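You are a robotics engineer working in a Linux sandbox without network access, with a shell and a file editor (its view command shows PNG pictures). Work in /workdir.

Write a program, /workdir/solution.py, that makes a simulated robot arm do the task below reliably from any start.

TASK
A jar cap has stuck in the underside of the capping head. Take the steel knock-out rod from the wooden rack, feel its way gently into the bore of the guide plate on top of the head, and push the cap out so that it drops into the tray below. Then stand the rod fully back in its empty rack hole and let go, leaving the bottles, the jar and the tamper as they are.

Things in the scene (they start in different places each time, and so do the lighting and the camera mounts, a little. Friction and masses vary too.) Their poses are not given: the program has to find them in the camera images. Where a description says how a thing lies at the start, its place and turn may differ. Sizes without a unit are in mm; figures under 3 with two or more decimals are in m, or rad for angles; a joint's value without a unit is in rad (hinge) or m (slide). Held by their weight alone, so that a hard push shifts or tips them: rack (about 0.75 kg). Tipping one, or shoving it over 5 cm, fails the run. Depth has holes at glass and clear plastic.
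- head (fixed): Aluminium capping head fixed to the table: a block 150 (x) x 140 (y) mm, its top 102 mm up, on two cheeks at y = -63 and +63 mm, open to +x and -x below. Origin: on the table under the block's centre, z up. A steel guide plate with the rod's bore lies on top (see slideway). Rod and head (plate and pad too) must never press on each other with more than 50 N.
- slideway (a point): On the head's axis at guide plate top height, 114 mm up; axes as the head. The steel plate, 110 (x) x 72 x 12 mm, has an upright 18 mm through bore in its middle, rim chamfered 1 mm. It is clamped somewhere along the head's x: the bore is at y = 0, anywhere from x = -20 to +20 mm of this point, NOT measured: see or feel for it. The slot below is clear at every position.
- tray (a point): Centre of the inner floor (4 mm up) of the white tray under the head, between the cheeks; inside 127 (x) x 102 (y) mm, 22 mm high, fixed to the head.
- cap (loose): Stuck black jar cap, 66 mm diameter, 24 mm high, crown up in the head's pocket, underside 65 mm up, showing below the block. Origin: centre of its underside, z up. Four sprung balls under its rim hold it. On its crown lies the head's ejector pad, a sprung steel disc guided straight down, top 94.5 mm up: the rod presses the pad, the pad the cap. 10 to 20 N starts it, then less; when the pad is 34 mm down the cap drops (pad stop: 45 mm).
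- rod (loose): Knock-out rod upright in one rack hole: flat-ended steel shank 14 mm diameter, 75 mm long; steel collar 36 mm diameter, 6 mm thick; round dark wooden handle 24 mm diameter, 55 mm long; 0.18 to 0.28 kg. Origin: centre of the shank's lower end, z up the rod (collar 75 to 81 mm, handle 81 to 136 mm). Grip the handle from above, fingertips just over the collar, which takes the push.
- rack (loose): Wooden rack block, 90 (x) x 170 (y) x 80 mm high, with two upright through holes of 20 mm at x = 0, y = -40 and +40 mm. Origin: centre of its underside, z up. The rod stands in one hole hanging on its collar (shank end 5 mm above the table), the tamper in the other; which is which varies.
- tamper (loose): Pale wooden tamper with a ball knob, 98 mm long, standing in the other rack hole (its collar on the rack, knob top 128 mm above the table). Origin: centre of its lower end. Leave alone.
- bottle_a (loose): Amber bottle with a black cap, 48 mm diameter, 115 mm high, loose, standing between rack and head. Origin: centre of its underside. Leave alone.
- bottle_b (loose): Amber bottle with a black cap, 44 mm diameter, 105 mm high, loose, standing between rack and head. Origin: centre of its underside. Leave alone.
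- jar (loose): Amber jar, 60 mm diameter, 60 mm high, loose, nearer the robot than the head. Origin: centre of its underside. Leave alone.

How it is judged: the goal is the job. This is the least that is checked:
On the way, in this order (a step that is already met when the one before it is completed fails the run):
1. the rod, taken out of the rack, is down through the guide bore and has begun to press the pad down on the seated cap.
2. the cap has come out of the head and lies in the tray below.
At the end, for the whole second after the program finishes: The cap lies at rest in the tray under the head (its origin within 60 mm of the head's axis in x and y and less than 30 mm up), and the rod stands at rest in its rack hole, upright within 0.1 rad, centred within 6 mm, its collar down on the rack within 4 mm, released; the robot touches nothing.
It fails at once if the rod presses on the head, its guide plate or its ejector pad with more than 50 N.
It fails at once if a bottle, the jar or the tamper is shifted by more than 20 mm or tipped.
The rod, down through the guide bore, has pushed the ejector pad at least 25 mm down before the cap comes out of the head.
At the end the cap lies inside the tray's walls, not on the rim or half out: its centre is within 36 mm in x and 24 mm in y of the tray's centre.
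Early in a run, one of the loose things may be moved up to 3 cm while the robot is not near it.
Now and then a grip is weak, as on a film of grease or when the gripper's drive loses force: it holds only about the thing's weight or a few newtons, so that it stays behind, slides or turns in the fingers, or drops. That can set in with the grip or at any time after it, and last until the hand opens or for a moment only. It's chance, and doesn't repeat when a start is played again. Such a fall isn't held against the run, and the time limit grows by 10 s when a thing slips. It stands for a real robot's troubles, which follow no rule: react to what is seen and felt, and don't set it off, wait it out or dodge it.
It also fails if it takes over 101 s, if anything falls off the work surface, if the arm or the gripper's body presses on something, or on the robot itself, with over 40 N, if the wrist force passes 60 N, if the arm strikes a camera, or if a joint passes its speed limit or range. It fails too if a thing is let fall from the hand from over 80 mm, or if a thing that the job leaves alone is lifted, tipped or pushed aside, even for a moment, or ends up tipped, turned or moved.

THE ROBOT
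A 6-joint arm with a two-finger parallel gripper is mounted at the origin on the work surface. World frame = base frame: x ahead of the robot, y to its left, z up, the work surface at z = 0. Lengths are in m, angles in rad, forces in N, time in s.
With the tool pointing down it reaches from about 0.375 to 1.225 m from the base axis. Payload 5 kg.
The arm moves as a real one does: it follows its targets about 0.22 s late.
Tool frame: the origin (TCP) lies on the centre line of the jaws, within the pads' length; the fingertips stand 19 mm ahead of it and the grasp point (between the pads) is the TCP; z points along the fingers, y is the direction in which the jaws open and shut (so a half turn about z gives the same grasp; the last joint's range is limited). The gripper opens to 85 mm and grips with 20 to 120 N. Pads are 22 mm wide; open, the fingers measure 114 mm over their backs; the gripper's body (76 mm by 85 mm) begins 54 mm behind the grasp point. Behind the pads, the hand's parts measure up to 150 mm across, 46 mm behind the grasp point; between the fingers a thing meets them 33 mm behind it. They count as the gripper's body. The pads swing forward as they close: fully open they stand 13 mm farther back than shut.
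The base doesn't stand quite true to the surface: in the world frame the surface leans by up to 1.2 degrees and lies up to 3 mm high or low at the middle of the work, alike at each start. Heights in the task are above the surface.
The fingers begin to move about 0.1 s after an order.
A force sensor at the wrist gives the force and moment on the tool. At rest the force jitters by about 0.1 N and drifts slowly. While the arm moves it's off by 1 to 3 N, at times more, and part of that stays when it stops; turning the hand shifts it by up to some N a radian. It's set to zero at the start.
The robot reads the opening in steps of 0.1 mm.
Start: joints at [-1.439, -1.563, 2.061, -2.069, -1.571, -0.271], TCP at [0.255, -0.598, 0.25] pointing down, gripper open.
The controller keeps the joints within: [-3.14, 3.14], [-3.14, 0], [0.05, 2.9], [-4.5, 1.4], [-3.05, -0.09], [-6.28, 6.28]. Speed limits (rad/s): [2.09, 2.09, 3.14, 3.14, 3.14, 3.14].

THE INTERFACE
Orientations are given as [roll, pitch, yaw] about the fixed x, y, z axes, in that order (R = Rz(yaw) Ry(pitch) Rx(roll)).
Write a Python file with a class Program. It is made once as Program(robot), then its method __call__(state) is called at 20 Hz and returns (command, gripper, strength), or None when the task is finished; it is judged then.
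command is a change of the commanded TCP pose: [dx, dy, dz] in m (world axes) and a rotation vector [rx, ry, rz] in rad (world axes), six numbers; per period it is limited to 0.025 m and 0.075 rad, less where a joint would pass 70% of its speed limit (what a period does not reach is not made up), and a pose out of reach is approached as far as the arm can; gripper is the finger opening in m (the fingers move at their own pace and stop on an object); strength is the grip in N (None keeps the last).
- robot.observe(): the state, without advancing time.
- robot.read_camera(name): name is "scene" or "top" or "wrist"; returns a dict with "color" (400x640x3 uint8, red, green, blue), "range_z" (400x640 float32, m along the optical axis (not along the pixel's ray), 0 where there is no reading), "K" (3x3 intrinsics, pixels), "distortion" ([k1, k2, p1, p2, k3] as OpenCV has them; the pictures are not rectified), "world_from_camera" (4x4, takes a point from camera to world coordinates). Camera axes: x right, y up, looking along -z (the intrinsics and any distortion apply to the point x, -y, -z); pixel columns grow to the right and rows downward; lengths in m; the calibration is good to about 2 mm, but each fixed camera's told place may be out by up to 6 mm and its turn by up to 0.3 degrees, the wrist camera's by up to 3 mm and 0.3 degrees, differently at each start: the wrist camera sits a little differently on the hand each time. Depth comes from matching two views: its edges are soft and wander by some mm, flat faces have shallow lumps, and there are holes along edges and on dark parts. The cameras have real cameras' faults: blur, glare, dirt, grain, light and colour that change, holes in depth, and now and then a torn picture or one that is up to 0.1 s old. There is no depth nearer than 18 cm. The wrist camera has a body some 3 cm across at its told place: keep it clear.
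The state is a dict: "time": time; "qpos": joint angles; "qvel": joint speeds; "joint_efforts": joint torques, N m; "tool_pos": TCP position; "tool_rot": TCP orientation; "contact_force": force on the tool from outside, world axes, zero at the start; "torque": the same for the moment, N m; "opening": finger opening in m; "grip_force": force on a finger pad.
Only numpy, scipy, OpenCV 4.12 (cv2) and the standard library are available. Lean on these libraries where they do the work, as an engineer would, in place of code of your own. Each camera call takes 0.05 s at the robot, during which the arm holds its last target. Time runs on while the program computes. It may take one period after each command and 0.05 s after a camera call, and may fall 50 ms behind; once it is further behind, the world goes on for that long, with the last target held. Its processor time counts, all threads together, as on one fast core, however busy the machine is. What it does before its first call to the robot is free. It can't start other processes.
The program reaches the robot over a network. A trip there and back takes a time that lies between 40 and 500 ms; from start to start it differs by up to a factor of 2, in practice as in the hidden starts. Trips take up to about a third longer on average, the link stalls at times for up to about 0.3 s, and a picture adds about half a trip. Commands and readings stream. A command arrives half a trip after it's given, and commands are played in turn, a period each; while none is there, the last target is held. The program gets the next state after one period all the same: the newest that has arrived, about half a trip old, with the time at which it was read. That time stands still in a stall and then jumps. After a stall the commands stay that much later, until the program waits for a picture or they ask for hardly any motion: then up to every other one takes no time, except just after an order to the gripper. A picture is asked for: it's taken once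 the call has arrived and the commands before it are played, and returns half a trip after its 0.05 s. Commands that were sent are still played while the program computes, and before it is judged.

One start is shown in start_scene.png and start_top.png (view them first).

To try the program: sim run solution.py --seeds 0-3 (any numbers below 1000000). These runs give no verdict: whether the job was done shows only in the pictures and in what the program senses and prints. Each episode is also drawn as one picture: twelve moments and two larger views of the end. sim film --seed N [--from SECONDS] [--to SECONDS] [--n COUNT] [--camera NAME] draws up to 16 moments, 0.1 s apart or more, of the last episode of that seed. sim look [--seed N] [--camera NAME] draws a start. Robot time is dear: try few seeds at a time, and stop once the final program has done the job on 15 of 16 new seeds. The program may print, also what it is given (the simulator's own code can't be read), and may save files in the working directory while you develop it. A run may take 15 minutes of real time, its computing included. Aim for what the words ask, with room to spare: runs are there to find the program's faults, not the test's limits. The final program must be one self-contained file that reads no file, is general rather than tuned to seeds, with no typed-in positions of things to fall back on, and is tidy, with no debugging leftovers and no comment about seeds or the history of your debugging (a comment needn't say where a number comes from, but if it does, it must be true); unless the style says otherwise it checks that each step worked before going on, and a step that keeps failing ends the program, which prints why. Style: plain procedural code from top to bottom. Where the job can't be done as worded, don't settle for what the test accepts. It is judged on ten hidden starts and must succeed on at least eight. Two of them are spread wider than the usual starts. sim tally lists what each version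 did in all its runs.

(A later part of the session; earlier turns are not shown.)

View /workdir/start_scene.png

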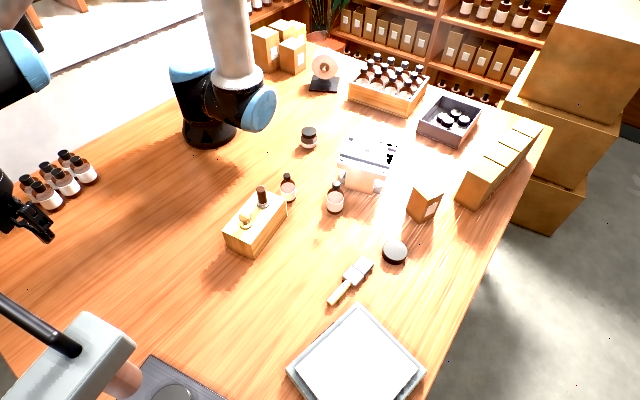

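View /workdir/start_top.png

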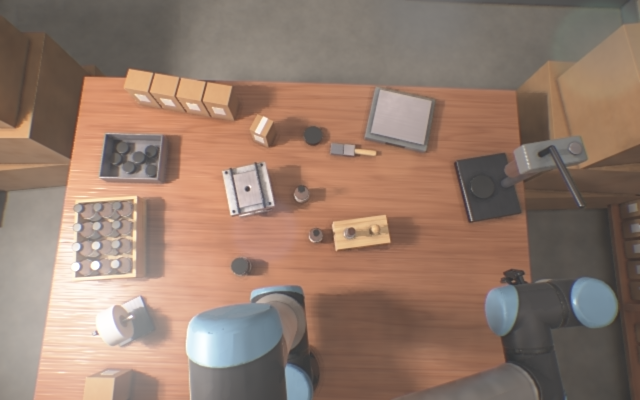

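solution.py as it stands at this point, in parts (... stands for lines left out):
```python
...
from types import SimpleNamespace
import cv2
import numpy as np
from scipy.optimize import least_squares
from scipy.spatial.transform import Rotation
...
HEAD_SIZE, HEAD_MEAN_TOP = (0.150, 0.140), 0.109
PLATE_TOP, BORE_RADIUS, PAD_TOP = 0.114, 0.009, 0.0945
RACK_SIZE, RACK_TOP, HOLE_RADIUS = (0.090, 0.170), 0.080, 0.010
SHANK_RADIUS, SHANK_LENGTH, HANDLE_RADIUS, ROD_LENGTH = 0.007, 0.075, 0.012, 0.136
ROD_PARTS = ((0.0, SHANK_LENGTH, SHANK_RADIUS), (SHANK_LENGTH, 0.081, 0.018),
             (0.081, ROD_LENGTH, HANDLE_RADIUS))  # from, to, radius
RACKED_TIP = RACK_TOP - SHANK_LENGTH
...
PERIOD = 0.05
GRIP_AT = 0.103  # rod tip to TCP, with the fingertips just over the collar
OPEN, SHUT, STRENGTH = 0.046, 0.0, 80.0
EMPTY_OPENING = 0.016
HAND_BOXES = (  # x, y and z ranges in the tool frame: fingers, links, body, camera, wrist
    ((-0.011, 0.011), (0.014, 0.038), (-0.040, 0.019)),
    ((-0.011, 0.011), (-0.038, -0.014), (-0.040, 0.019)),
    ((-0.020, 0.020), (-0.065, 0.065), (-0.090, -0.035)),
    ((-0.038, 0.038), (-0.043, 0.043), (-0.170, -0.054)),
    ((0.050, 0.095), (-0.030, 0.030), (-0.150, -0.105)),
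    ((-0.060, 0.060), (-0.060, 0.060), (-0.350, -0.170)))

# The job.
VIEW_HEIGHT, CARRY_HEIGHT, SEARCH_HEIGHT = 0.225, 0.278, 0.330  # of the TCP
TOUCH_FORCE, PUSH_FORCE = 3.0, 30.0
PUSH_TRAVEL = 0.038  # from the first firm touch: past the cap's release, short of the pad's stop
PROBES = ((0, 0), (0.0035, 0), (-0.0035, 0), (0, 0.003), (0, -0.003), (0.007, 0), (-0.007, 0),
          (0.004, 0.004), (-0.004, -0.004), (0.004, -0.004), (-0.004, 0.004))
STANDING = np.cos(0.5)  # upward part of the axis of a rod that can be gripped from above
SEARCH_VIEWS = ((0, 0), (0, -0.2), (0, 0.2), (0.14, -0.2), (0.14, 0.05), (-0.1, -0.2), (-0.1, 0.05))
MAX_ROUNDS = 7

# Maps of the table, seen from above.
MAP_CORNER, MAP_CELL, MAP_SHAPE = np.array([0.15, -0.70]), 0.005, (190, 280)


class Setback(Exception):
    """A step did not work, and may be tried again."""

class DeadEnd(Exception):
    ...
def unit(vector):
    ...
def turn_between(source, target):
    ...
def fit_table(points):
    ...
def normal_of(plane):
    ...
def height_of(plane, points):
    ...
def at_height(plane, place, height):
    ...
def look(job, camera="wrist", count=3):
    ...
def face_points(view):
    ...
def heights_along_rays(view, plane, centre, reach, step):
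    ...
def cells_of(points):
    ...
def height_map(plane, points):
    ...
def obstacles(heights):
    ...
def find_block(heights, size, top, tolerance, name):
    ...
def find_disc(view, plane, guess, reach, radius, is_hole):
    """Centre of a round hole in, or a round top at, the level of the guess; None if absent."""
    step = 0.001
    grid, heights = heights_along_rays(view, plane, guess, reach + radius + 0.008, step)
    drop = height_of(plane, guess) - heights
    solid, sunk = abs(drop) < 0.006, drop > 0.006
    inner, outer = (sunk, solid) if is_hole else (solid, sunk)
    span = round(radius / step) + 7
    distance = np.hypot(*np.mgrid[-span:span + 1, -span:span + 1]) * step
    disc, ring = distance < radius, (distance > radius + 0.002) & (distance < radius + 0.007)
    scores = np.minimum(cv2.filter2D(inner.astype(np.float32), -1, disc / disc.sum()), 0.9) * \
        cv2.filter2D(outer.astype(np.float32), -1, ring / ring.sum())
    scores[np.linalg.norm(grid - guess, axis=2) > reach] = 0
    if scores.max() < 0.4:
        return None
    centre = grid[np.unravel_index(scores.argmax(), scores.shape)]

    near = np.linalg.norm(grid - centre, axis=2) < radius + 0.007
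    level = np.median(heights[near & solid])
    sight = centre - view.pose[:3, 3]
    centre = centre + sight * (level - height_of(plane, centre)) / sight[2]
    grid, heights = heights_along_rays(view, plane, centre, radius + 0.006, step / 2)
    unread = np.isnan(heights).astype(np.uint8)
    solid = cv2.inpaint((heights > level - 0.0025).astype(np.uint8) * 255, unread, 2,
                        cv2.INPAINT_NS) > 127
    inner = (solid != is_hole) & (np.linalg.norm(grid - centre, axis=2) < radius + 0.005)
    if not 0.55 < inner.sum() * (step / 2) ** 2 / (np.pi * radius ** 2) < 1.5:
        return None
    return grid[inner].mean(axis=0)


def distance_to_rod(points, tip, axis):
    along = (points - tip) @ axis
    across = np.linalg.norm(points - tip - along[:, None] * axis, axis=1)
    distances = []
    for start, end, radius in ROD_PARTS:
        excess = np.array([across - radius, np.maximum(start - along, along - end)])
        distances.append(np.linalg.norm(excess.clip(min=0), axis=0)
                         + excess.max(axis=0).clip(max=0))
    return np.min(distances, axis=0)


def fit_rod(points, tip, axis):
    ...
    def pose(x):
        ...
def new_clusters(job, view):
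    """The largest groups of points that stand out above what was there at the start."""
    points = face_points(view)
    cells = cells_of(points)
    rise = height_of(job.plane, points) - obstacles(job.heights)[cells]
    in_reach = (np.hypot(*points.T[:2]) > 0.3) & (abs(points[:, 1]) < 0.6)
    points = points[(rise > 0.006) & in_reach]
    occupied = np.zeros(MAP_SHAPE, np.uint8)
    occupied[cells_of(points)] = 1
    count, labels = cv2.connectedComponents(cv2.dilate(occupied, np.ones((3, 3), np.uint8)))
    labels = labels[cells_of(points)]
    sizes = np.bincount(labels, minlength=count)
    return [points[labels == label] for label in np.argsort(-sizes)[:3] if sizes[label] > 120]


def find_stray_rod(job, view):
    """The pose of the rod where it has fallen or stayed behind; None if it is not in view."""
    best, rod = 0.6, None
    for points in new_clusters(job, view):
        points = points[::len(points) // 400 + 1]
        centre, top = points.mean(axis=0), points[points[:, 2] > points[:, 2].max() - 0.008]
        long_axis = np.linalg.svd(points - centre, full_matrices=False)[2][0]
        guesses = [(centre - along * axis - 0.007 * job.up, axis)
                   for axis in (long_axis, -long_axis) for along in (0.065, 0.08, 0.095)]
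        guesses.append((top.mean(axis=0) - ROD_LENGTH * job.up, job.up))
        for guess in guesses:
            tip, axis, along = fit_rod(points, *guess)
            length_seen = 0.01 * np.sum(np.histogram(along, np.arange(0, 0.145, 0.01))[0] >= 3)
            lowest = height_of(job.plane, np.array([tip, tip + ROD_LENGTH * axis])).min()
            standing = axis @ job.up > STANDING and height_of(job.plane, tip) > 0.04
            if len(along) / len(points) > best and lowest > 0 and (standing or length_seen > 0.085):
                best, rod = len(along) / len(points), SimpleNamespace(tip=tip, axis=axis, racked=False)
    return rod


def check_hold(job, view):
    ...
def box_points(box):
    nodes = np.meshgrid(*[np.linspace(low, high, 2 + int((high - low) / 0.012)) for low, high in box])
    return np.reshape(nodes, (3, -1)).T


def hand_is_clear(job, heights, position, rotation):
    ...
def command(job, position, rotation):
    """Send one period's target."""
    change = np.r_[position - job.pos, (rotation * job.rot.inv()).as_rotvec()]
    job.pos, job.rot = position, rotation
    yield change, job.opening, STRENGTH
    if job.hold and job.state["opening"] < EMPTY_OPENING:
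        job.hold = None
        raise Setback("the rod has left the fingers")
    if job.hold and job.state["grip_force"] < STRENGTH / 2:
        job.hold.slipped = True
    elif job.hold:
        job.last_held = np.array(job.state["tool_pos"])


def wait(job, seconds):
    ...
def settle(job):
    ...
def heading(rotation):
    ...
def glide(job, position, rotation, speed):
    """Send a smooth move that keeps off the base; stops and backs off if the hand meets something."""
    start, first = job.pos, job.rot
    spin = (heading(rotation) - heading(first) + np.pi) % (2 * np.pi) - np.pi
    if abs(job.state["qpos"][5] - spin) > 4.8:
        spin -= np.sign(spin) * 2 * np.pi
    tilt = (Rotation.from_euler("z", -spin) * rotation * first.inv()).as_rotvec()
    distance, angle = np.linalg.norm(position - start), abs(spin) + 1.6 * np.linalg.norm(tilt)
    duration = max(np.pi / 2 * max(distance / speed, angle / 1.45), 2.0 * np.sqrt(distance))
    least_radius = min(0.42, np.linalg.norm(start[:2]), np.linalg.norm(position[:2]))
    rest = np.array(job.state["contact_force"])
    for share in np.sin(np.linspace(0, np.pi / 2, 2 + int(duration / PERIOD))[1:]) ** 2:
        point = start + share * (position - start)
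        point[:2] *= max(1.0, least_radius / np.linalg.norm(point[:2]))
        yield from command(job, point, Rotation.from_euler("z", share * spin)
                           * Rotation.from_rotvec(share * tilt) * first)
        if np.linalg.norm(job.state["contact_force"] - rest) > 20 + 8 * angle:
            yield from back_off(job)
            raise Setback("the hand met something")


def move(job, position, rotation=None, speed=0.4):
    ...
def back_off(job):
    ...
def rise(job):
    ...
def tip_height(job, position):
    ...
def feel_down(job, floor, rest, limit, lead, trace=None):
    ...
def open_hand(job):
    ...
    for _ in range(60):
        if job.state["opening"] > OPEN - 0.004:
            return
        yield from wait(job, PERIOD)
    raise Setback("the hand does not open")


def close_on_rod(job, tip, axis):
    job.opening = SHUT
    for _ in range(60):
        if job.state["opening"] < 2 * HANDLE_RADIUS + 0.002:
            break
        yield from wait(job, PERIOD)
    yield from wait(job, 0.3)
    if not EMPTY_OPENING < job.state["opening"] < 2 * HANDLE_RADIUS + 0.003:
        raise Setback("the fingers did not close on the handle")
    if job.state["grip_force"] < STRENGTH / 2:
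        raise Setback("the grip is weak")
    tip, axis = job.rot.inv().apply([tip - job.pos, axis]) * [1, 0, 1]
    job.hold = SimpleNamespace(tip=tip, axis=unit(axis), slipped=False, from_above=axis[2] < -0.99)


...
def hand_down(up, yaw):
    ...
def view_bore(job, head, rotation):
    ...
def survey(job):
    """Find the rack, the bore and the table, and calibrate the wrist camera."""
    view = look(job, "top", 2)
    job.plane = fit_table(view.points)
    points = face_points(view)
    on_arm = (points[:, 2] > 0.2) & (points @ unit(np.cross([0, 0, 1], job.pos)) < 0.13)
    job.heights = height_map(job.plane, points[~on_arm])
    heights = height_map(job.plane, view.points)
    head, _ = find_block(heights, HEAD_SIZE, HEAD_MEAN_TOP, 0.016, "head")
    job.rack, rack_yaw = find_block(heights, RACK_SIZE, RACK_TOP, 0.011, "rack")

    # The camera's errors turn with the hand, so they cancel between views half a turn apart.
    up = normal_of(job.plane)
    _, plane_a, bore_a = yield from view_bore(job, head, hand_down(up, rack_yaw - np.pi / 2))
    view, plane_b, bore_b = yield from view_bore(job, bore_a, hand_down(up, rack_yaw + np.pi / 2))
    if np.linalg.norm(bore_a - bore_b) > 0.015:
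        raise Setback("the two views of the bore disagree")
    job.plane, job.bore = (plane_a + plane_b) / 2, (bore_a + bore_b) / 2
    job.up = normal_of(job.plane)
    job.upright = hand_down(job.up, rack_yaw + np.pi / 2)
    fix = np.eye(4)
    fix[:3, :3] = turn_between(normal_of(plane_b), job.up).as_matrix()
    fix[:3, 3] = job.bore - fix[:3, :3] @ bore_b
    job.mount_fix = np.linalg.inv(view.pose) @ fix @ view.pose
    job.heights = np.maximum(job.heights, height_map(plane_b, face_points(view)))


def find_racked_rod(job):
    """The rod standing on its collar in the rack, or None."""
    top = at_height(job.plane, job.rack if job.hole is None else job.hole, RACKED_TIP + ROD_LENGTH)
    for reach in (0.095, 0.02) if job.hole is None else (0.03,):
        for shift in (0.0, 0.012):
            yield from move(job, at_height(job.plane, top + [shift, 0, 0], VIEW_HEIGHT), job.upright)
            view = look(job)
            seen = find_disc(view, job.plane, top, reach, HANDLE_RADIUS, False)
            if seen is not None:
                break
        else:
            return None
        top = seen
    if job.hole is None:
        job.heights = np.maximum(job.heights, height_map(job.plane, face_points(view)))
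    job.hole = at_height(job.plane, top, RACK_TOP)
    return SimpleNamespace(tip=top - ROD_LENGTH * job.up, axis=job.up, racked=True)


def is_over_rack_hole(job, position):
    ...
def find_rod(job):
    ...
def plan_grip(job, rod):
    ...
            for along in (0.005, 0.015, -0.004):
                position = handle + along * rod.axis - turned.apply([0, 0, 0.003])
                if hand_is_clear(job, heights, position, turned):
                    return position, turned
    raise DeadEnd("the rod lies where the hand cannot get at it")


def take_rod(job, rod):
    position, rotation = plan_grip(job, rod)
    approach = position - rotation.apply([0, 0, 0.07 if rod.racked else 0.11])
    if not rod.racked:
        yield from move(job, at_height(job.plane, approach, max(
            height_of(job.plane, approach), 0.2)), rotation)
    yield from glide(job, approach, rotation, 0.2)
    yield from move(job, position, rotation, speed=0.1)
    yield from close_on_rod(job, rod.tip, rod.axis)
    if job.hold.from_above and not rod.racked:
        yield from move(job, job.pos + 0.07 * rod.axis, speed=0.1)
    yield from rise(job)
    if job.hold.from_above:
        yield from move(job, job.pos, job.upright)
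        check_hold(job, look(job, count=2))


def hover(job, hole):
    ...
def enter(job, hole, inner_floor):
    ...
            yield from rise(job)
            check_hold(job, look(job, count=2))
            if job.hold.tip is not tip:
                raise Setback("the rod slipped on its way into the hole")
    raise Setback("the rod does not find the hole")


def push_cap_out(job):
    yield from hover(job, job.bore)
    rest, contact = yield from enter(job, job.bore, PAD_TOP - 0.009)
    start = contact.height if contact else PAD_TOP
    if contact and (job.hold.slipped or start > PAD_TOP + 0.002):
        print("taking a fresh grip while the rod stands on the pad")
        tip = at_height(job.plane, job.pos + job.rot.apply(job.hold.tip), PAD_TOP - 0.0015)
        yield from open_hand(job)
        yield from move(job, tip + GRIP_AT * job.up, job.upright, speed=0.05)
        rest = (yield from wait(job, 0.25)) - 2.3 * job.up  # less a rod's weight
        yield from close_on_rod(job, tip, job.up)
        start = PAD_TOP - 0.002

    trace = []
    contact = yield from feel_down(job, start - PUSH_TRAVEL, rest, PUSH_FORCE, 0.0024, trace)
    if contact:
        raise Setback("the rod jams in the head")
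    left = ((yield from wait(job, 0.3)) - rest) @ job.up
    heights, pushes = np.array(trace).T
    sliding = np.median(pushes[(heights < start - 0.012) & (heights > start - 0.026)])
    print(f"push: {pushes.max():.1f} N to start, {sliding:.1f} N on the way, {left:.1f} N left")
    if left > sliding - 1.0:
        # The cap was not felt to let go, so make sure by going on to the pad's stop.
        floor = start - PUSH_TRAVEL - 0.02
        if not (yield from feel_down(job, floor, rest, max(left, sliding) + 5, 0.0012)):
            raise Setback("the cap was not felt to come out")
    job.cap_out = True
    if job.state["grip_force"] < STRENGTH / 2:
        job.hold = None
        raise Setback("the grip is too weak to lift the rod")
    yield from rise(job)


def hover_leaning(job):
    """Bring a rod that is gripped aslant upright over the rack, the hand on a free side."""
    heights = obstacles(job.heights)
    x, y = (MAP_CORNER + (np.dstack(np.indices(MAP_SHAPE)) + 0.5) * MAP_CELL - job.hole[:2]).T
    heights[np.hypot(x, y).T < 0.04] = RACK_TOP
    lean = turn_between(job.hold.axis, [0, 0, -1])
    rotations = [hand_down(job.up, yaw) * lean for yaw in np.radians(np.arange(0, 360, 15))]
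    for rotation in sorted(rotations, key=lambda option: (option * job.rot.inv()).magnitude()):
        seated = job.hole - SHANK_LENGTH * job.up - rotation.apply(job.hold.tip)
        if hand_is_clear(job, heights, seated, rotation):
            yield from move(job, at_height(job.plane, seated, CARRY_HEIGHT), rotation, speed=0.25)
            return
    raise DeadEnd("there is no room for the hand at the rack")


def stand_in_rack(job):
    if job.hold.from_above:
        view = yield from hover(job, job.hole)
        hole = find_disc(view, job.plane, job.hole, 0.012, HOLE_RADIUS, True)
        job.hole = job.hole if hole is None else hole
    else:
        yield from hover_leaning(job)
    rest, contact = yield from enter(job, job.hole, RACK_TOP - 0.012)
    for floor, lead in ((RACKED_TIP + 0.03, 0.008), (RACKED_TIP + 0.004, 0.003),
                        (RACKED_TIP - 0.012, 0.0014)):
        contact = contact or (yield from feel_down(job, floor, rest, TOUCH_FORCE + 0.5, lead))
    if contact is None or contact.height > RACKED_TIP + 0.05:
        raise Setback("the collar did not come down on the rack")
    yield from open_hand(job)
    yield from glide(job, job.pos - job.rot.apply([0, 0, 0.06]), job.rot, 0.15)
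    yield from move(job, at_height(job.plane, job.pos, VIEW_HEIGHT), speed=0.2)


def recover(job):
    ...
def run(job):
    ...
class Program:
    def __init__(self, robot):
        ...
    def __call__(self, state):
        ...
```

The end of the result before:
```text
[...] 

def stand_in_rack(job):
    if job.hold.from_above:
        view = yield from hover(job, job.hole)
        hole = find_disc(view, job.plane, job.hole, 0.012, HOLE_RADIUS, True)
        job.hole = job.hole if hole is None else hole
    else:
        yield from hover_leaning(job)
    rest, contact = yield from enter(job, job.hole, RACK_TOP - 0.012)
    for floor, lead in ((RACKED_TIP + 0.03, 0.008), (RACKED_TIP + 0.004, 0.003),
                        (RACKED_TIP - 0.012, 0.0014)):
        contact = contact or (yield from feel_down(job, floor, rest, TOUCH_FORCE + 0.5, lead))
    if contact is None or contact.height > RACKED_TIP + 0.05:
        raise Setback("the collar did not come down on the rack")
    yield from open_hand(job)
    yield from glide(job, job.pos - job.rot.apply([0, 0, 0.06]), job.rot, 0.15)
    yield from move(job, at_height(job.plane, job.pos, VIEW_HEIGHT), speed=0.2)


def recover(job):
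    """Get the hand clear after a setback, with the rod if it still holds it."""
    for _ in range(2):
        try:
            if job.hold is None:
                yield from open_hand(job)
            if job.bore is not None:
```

```bash
cd /workdir; python3 - <<'E'
s=open('solution.py').read()
def rep(a,b):
    global s
    assert s.count(a)==1,a
    s=s.replace(a,b)
rep('''            if len(along) / len(points) > best and lowest > 0 and (standing or length_seen > 0.085):
                best, rod = len(along) / len(points), SimpleNamespace(tip=tip, axis=axis, racked=False)
''','''            share = len(along) / len(points)
            if share > best and lowest > 0 and (standing or length_seen > 0.085):
                best, rod = share, SimpleNamespace(tip=tip, axis=axis, racked=False)
''')
rep('''    nodes = np.meshgrid(*[np.linspace(low, high, 2 + int((high - low) / 0.012)) for low, high in box])
    return np.reshape(nodes, (3, -1)).T''','''    ticks = [np.linspace(low, high, 2 + int((high - low) / 0.012)) for low, high in box]
    return np.reshape(np.meshgrid(*ticks), (3, -1)).T''')
rep("keeps off the base; stops and backs off if the hand meets something.","keeps away from the base; back off if the hand meets something.")
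rep('''            yield from move(job, at_height(job.plane, top + [shift, 0, 0], VIEW_HEIGHT), job.upright)
''','''            viewpoint = at_height(job.plane, top + [shift, 0, 0], VIEW_HEIGHT)
            yield from move(job, viewpoint, job.upright)
''')
rep('''    for reach in (0.095, 0.02) if job.hole is None else (0.03,):
''','''    reaches = (0.095, 0.02) if job.hole is None else (0.03,)  # at first the whole rack, then closer
    for reach in reaches:
''')
rep('''    points = face_points(view)
    on_arm''','''    # Keep a map of what stands on the table, less the arm itself.
    points = face_points(view)
    on_arm''')
rep('''    job.heights = height_map(job.plane, points[~on_arm])
    heights = height_map(job.plane, view.points)
    head, _ = find_block(heights, HEAD_SIZE, HEAD_MEAN_TOP, 0.016, "head")
    job.rack, rack_yaw = find_block(heights, RACK_SIZE, RACK_TOP, 0.011, "rack")
''','''    job.heights = height_map(job.plane, points[~on_arm])
''')
rep('''    # Keep a map of what''','''    heights = height_map(job.plane, view.points)
    head, _ = find_block(heights, HEAD_SIZE, HEAD_MEAN_TOP, 0.016, "head")
    job.rack, rack_yaw = find_block(heights, RACK_SIZE, RACK_TOP, 0.011, "rack")

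    # Keep a map of what''')
rep('''        yield from move(job, at_height(job.plane, approach, max(
            height_of(job.plane, approach), 0.2)), rotation)
''','''        height = max(height_of(job.plane, approach), 0.2)
        yield from move(job, at_height(job.plane, approach, height), rotation)
''')
rep('''    x, y = (MAP_CORNER + (np.dstack(np.indices(MAP_SHAPE)) + 0.5) * MAP_CELL - job.hole[:2]).T
    heights[np.hypot(x, y).T < 0.04] = RACK_TOP
''','''    places = MAP_CORNER + (np.dstack(np.indices(MAP_SHAPE)) + 0.5) * MAP_CELL
    heights[np.linalg.norm(places - job.hole[:2], axis=2) < 0.04] = RACK_TOP  # the rod has left
''')
rep('''    """Send one period's target."""''','''    """Send one period's target, then see whether the rod is still firmly held."""''')
rep("def take_rod(job, rod):\n",'def take_rod(job, rod):\n    """Grip the handle, lift the rod clear and check that it came along."""\n')
rep("def push_cap_out(job):\n",'def push_cap_out(job):\n    """Feel into the bore and press the pad down until the cap lets go."""\n')
rep("def stand_in_rack(job):\n",'def stand_in_rack(job):\n    """Lower the rod into its hole until the collar is felt to land, and let go."""\n')
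rep("def close_on_rod(job, tip, axis):\n",'def close_on_rod(job, tip, axis):\n    """Close the fingers and note the hold: the rod\'s tip and axis in the tool frame."""\n')
rep("def distance_to_rod(points, tip, axis):\n",'def distance_to_rod(points, tip, axis):\n    """Signed distances of points from the surface of the rod."""\n')
rep('''    near = np.linalg.norm(grid - centre, axis=2) < radius + 0.007
''','''    # Refine: the centroid of the disc, at the measured level of the face.
    near = np.linalg.norm(grid - centre, axis=2) < radius + 0.007
''')
rep('''    scores = np.minimum(cv2.filter2D(inner.astype(np.float32), -1, disc / disc.sum()), 0.9) * \\
        cv2.filter2D(outer.astype(np.float32), -1, ring / ring.sum())''','''    scores = (np.minimum(cv2.filter2D(inner.astype(np.float32), -1, disc / disc.sum()), 0.9)
              * cv2.filter2D(outer.astype(np.float32), -1, ring / ring.sum()))''')
rep("PROBES = ((0, 0),","# Offsets at which to feel for a hole, and from which to look for a fallen rod.\nPROBES = ((0, 0),")
st="STANDING = np.cos(0.5)  # upward part of the axis of a rod that can be gripped from above\n"
rep(st,"");rep("# Offsets at which",st+"MAX_ROUNDS = 7\n# Offsets at which")
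rep("0.05))\nMAX_ROUNDS = 7\n","0.05))\n")
open('solution.py','w').write(s)
E
awk 'length>100{print FILENAME": "FNR}' solution.py; sed -n 14,56p solution.py
python3 - <<'E'
import pickle,glob,numpy as np
for p in sorted(glob.glob('/workdir/d/r_*')):
    F,L,J=pickle.load(open(p,'rb'))
    k=[i for i in range(1,len(L)) if L[i-1][3] and not L[i][3]]
    if k and J['cap_out']: s=L[k[-1]-1][0];print(p[-12:],'release height %.1f'%((s['tool_pos'][2]-J['hole'][2]+.08)*1e3),end='; ')
E
echo; sim run solution.py --seeds 100-107 | grep -v -e printed
```

```text
cv2.setNumThreads(1)

# The things (m). Heights are above the table.
HEAD_SIZE, HEAD_MEAN_TOP = (0.150, 0.140), 0.109
PLATE_TOP, BORE_RADIUS, PAD_TOP = 0.114, 0.009, 0.0945
RACK_SIZE, RACK_TOP, HOLE_RADIUS = (0.090, 0.170), 0.080, 0.010
SHANK_RADIUS, SHANK_LENGTH, HANDLE_RADIUS, ROD_LENGTH = 0.007, 0.075, 0.012, 0.136
ROD_PARTS = ((0.0, SHANK_LENGTH, SHANK_RADIUS), (SHANK_LENGTH, 0.081, 0.018),
             (0.081, ROD_LENGTH, HANDLE_RADIUS))  # from, to, radius
RACKED_TIP = RACK_TOP - SHANK_LENGTH

# The hand.
PERIOD = 0.05
GRIP_AT = 0.103  # rod tip to TCP, with the fingertips just over the collar
OPEN, SHUT, STRENGTH = 0.046, 0.0, 80.0
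EMPTY_OPENING = 0.016
HAND_BOXES = (  # x, y and z ranges in the tool frame: fingers, links, body, camera, wrist
    ((-0.011, 0.011), (0.014, 0.038), (-0.040, 0.019)),
    ((-0.011, 0.011), (-0.038, -0.014), (-0.040, 0.019)),
    ((-0.020, 0.020), (-0.065, 0.065), (-0.090, -0.035)),
    ((-0.038, 0.038), (-0.043, 0.043), (-0.170, -0.054)),
    ((0.050, 0.095), (-0.030, 0.030), (-0.150, -0.105)),
    ((-0.060, 0.060), (-0.060, 0.060), (-0.350, -0.170)))

# The job.
VIEW_HEIGHT, CARRY_HEIGHT, SEARCH_HEIGHT = 0.225, 0.278, 0.330  # of the TCP
TOUCH_FORCE, PUSH_FORCE = 3.0, 30.0
PUSH_TRAVEL = 0.038  # from the first firm touch: past the cap's release, short of the pad's stop
STANDING = np.cos(0.5)  # upward part of the axis of a rod that can be gripped from above
MAX_ROUNDS = 7
# Offsets at which to feel for a hole, and from which to look for a fallen rod.
PROBES = ((0, 0), (0.0035, 0), (-0.0035, 0), (0, 0.003), (0, -0.003), (0.007, 0), (-0.007, 0),
          (0.004, 0.004), (-0.004, -0.004), (0.004, -0.004), (-0.004, 0.004))
SEARCH_VIEWS = ((0, 0), (0, -0.2), (0, 0.2), (0.14, -0.2), (0.14, 0.05), (-0.1, -0.2), (-0.1, 0.05))

# Maps of the table, seen from above.
MAP_CORNER, MAP_CELL, MAP_SHAPE = np.array([0.15, -0.70]), 0.005, (190, 280)


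class Setback(Exception):
    """A step did not work, and may be tried again."""


/r_476_22.pk release height 107.7; /r_476_27.pk release height 113.0; r_508_199.pk release height 108.4; r_515_198.pk release height 108.3; r_523_147.pk release height 112.5; /r_558_65.pk release height 111.9; /r_558_66.pk release height 108.7; r_566_145.pk release height 108.9; r_568_125.pk release height 108.6; r_569_125.pk release height 108.5; r_631_206.pk release height 104.3; /r_657_38.pk release height 106.9; 
seed 100: ran (56.35 s, 0.64 s of it while the program computed)
  peaks (forces smoothed over 0.04 s; joint_speed as a share of its limit): {'wrist_N': 11.03, 'joint_speed': 0.45}
    push: 12.8 N to start, 4.2 N on the way, 1.7 N left
    done: the cap is out and the rod stands in the rack
seed 101: ran (57.93 s, 0.66 s of it while the program computed)
  peaks (forces smoothed over 0.04 s; joint_speed as a share of its limit): {'wrist_N': 13.84, 'joint_speed': 0.45}
    push: 13.2 N to start, 4.5 N on the way, 1.4 N left
    done: the cap is out and the rod stands in the rack
seed 102: ran (65.28 s, 0.69 s of it while the program computed)
  peaks (forces smoothed over 0.04 s; joint_speed as a share of its limit): {'wrist_N': 15.85, 'joint_speed': 0.53}
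    setback at 17.3 s: the grip is weak
    push: 14.1 N to start, 5.0 N on the way, 1.6 N left
    done: the cap is out and the rod stands in the rack
seed 103: ran (60.38 s, 0.68 s of it while the program computed)
  peaks (forces smoothed over 0.04 s; joint_speed as a share of its limit): {'wrist_N': 16.64, 'joint_speed': 0.47}
    push: 14.4 N to start, 5.2 N on the way, 1.2 N left
    done: the cap is out and the rod stands in the rack
seed 104: ran (61.84 s, 0.62 s of it while the program computed)
  peaks (forces smoothed over 0.04 s; joint_speed as a share of its limit): {'wrist_N': 14.28, 'joint_speed': 0.49}
    push: 12.7 N to start, 3.8 N on the way, 1.7 N left
    done: the cap is out and the rod stands in the rack
seed 105: ran (59.03 s, 0.68 s of it while the program computed)
  peaks (forces smoothed over 0.04 s; joint_speed as a share of its limit): {'wrist_N': 11.84, 'joint_speed': 0.5}
    push: 12.5 N to start, 4.3 N on the way, 1.4 N left
    done: the cap is out and the rod stands in the rack
seed 106: ran (57.68 s, 0.74 s of it while the program computed)
  peaks (forces smoothed over 0.04 s; joint_speed as a share of its limit): {'wrist_N': 15.94, 'joint_speed': 0.47}
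    push: 13.1 N to start, 4.2 N on the way, 1.7 N left
    done: the cap is out and the rod stands in the rack
seed 107: ran (61.32 s, 0.72 s of it while the program computed)
  peaks (forces smoothed over 0.04 s; joint_speed as a share of its limit): {'wrist_N': 15.05, 'joint_speed': 0.53}
    push: 12.8 N to start, 4.1 N on the way, 1.4 N left
    done: the cap is out and the rod stands in the rack
seed 100 drawn, picture: /workdir/pics/film_50_100.png
seed 101 drawn, picture: /workdir/pics/film_50_101.png
seed 102 drawn, picture: /workdir/pics/film_50_102.png
seed 103 drawn, picture: /workdir/pics/film_50_103.png
seed 104 drawn, picture: /workdir/pics/film_50_104.png
seed 105 drawn, picture: /workdir/pics/film_50_105.png
seed 106 drawn, picture: /workdir/pics/film_50_106.png
seed 107 drawn, picture: /workdir/pics/film_50_107.png
8 run
```

```bash
cd /workdir; sim run solution.py --seeds 108-115 | grep -v -e printed; sim tally solution.py; python3 - <<'E'
import cv2,glob,numpy as np
I=[]
for s in range(100,116):
    im=cv2.imread(glob.glob(f'pics/film_*_{s}.png')[0])[675:,:600]
    I.append(cv2.putText(cv2.resize(im,(480,360)),str(s),(400,25),0,.8,(0,255,0),2))
cv2.imwrite('m.png',np.vstack([np.hstack(I[i:i+4]) for i in range(0,16,4)]))
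E
```

View /workdir/m.png

```text
seed 108: ran (54.47 s, 0.67 s of it while the program computed)
  peaks (forces smoothed over 0.04 s; joint_speed as a share of its limit): {'wrist_N': 11.53, 'joint_speed': 0.45}
    push: 12.6 N to start, 3.8 N on the way, 1.4 N left
    done: the cap is out and the rod stands in the rack
seed 109: ran (59.38 s, 0.75 s of it while the program computed)
  peaks (forces smoothed over 0.04 s; joint_speed as a share of its limit): {'wrist_N': 10.58, 'joint_speed': 0.45}
    push: 12.6 N to start, 4.0 N on the way, 1.6 N left
    done: the cap is out and the rod stands in the rack
seed 110: ran (66.22 s, 0.62 s of it while the program computed)
  peaks (forces smoothed over 0.04 s; joint_speed as a share of its limit): {'wrist_N': 14.42, 'joint_speed': 0.45}
    setback at 19.0 s: the rod has left the fingers
    push: 13.2 N to start, 4.4 N on the way, 1.7 N left
    done: the cap is out and the rod stands in the rack
seed 111: ran (82.0 s, 0.65 s of it while the program computed)
  peaks (forces smoothed over 0.04 s; joint_speed as a share of its limit): {'wrist_N': 13.44, 'joint_speed': 0.54}
    push: 14.3 N to start, 4.9 N on the way, 1.5 N left
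    done: the cap is out and the rod stands in the rack
seed 112: ran (65.18 s, 0.7 s of it while the program computed)
  peaks (forces smoothed over 0.04 s; joint_speed as a share of its limit): {'wrist_N': 12.86, 'joint_speed': 0.54}
    setback at 17.1 s: the grip is weak
    push: 14.5 N to start, 5.4 N on the way, 1.4 N left
    done: the cap is out and the rod stands in the rack
seed 113: ran (58.05 s, 0.79 s of it while the program computed)
  peaks (forces smoothed over 0.04 s; joint_speed as a share of its limit): {'wrist_N': 15.56, 'joint_speed': 0.48}
    push: 13.0 N to start, 4.1 N on the way, 1.2 N left
    done: the cap is out and the rod stands in the rack
seed 114: ran (57.12 s, 0.63 s of it while the program computed)
  peaks (forces smoothed over 0.04 s; joint_speed as a share of its limit): {'wrist_N': 11.39, 'joint_speed': 0.47}
    push: 13.4 N to start, 4.2 N on the way, 1.7 N left
    done: the cap is out and the rod stands in the rack
seed 115: ran (56.53 s, 0.7 s of it while the program computed)
  peaks (forces smoothed over 0.04 s; joint_speed as a share of its limit): {'wrist_N': 16.94, 'joint_speed': 0.48}
    push: 14.4 N to start, 5.0 N on the way, 1.4 N left
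    done: the cap is out and the rod stands in the rack
seed 108 drawn, picture: /workdir/pics/film_58_108.png
seed 109 drawn, picture: /workdir/pics/film_58_109.png
seed 110 drawn, picture: /workdir/pics/film_58_110.png
seed 111 drawn, picture: /workdir/pics/film_58_111.png
seed 112 drawn, picture: /workdir/pics/film_58_112.png
seed 113 drawn, picture: /workdir/pics/film_58_113.png
seed 114 drawn, picture: /workdir/pics/film_58_114.png
seed 115 drawn, picture: /workdir/pics/film_58_115.png
8 run
version 1, cap.py: 4 runs, on seeds 0-3; peak wrist force 0 N, highest fall 0 mm, largest shift of a thing to be left alone 0 mm
version 2, cap.py: 3 runs, on seeds 0-2; peak wrist force 1 N, highest fall 0 mm, largest shift of a thing to be left alone 0 mm
version 3, cap2.py: 2 runs, on seeds 0-1; peak wrist force 11 N, highest fall 28 mm, largest shift of a thing to be left alone 0 mm
version 4, dev.py: 12 runs, on seeds 2-13; peak wrist force 16 N, highest fall 23 mm, largest shift of a thing to be left alone 0 mm
version 5, devi.py: 4 runs, on seeds 2-3,6,12; peak wrist force 13 N, highest fall 142 mm, largest shift of a thing to be left alone 1 mm
version 6, devi.py: 4 runs, on seeds 3,5-6,9; peak wrist force 17 N, highest fall 142 mm, largest shift of a thing to be left alone 0 mm
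version 7, devi.py: 4 runs, on seeds 2-3,7,9; peak wrist force 13 N, highest fall 130 mm, largest shift of a thing to be left alone 2 mm
version 8, devi.py: 4 runs, on seeds 3,5-6,9; peak wrist force 14 N, highest fall 134 mm, largest shift of a thing to be left alone 0 mm
version 9, devi.py: 3 runs, on seeds 3,6,9; peak wrist force 20 N, highest fall 147 mm, largest shift of a thing to be left alone 31 mm
version 10, devi.py: 2 runs, on seeds 4-5; peak wrist force 16 N, highest fall 24 mm, largest shift of a thing to be left alone 0 mm
version 11, solution.py as it stands: 16 runs, on seeds 100-115; peak wrist force 17 N, highest fall 94 mm, largest shift of a thing to be left alone 0 mm
```

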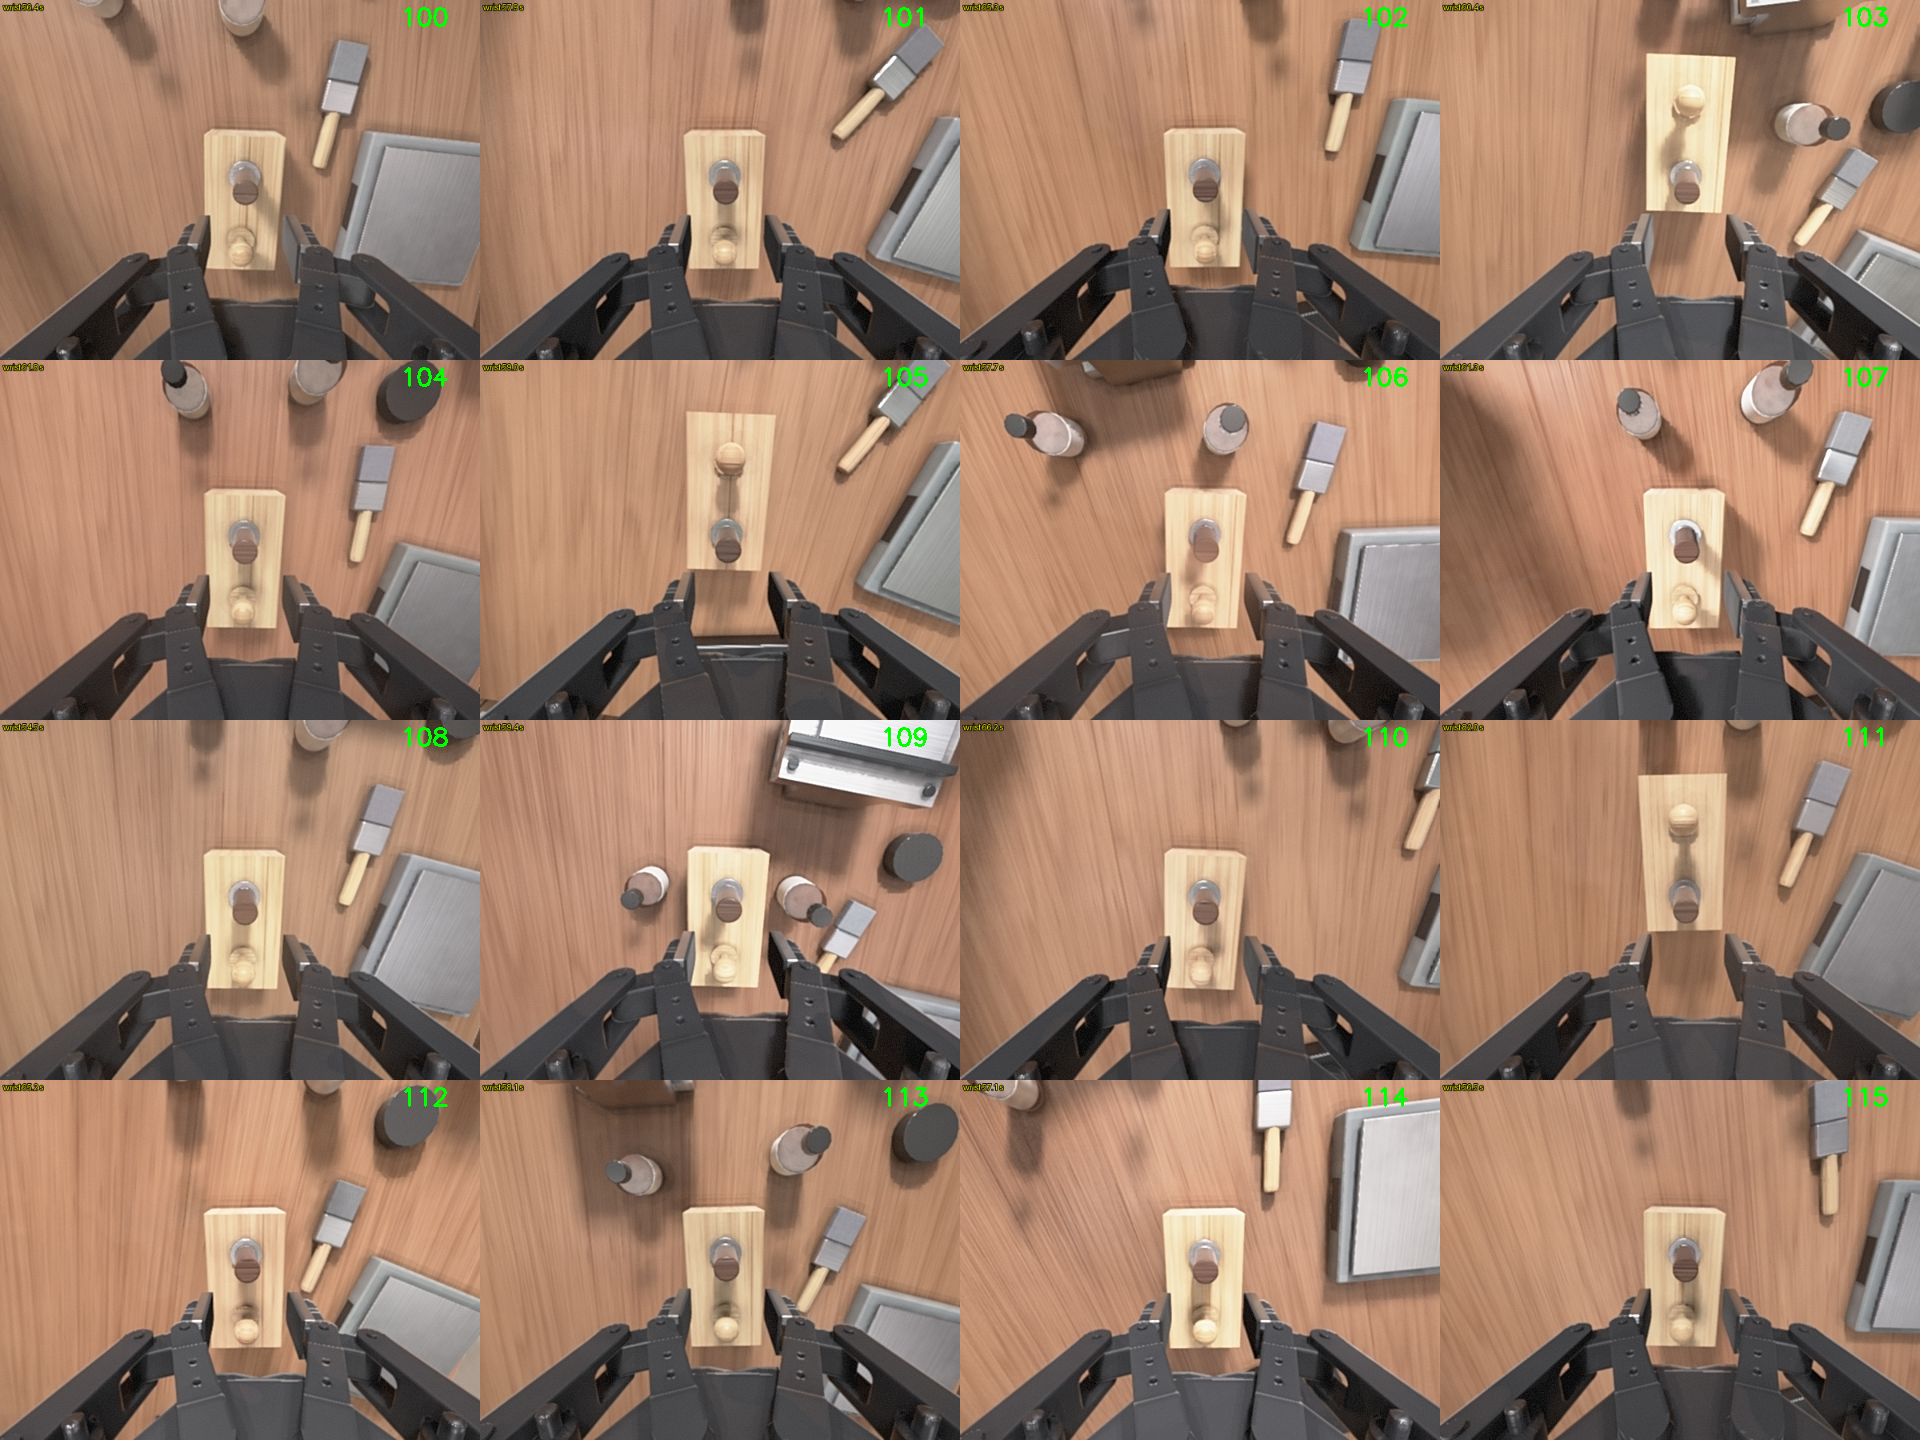

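```bash
cd /workdir; sim film --seed 111 --from 16 --to 46 --n 16 --camera wrist; sim film --seed 110 --from 17.2 --to 20.2 --n 16 --camera wrist; sim film --seed 6 --from 19.9 --to 23 --n 12 --camera scene
```

```text
picture: /workdir/pics/part_3_111.png
picture: /workdir/pics/part_4_110.png
picture: /workdir/pics/part_5_6.png
```

View /workdir/pics/part_3_111.png

View /workdir/pics/part_4_110.png

View /workdir/pics/part_5_6.png

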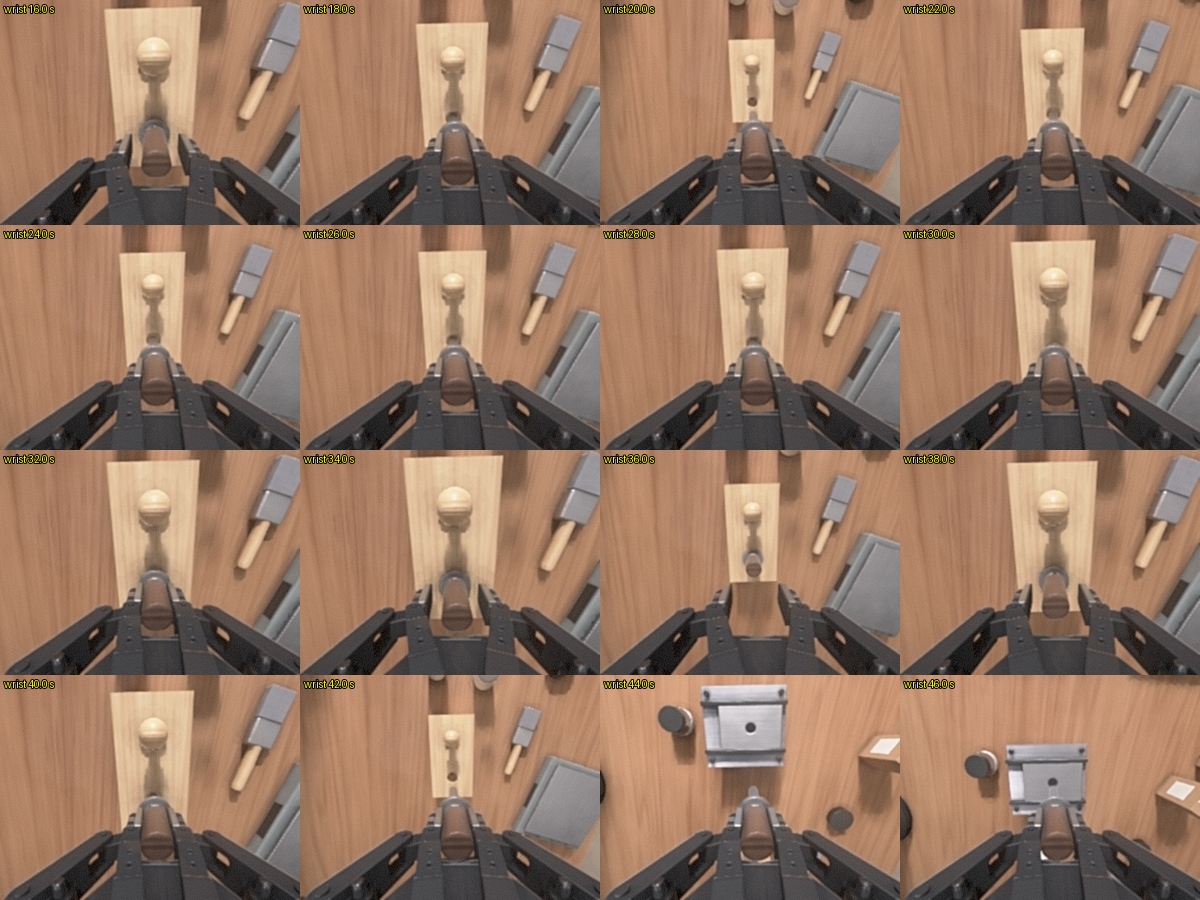

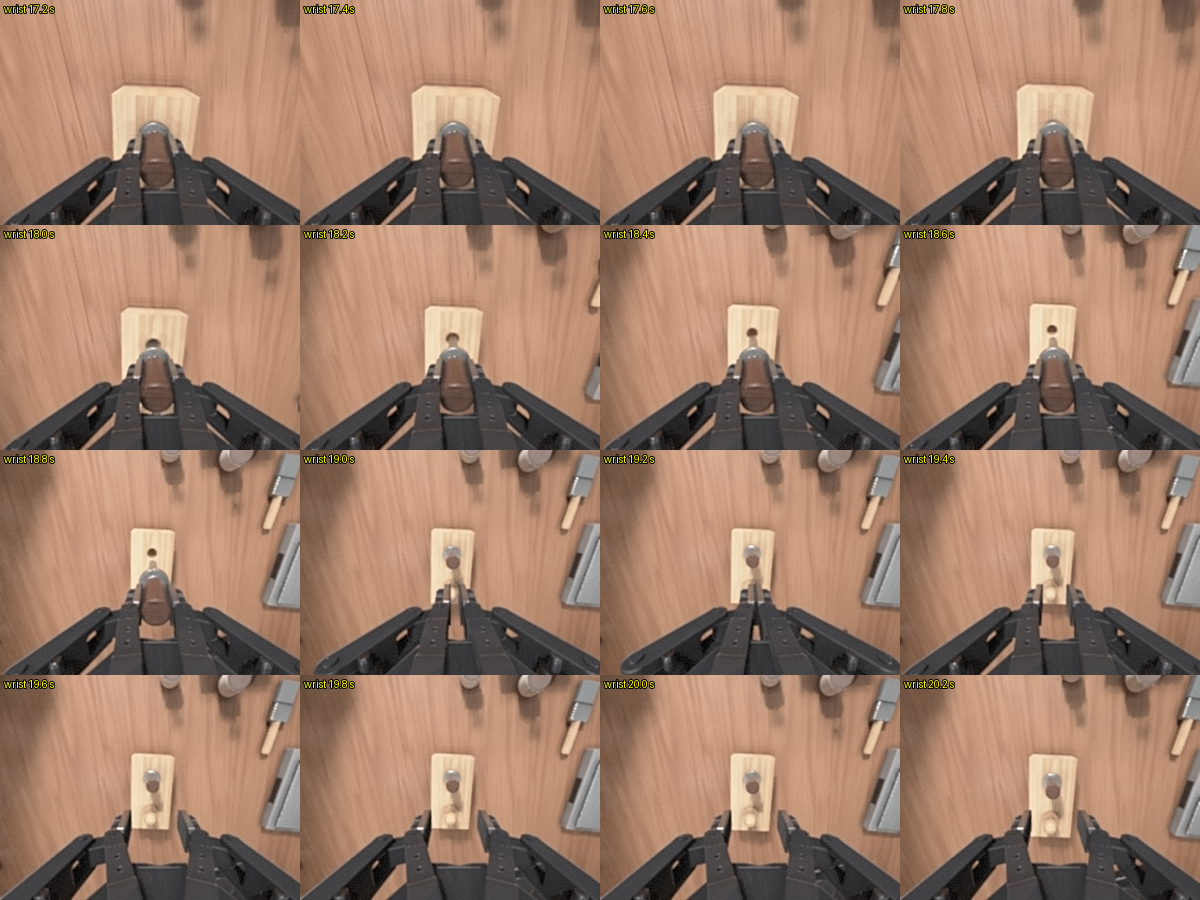

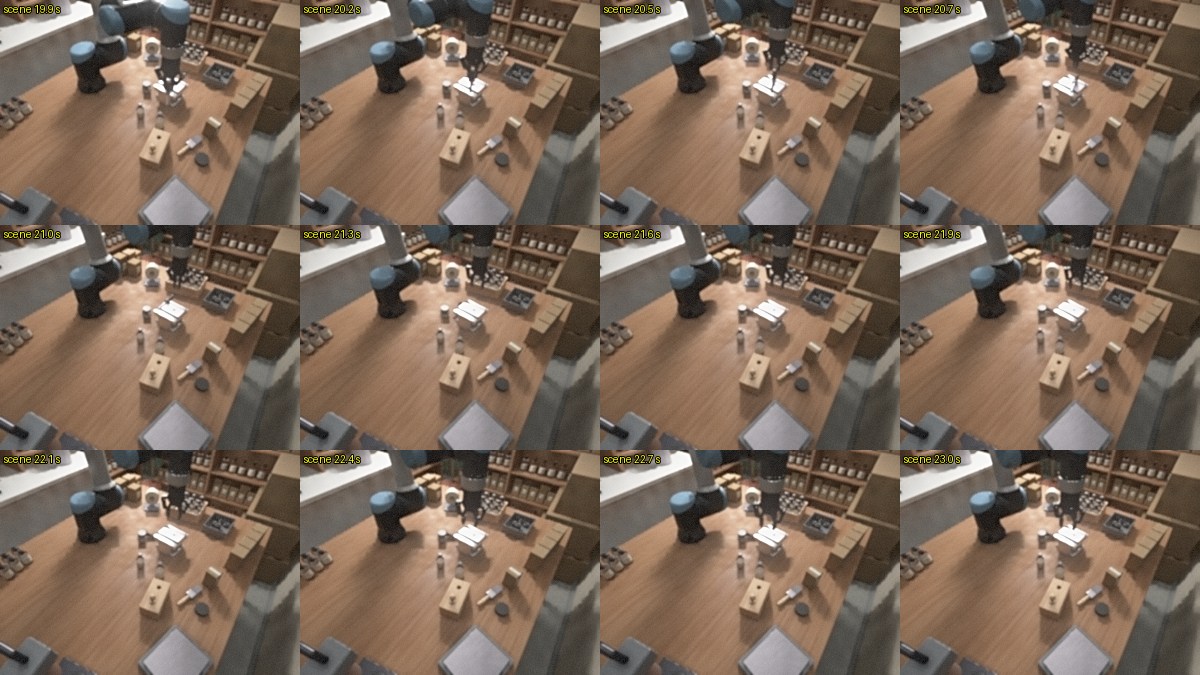

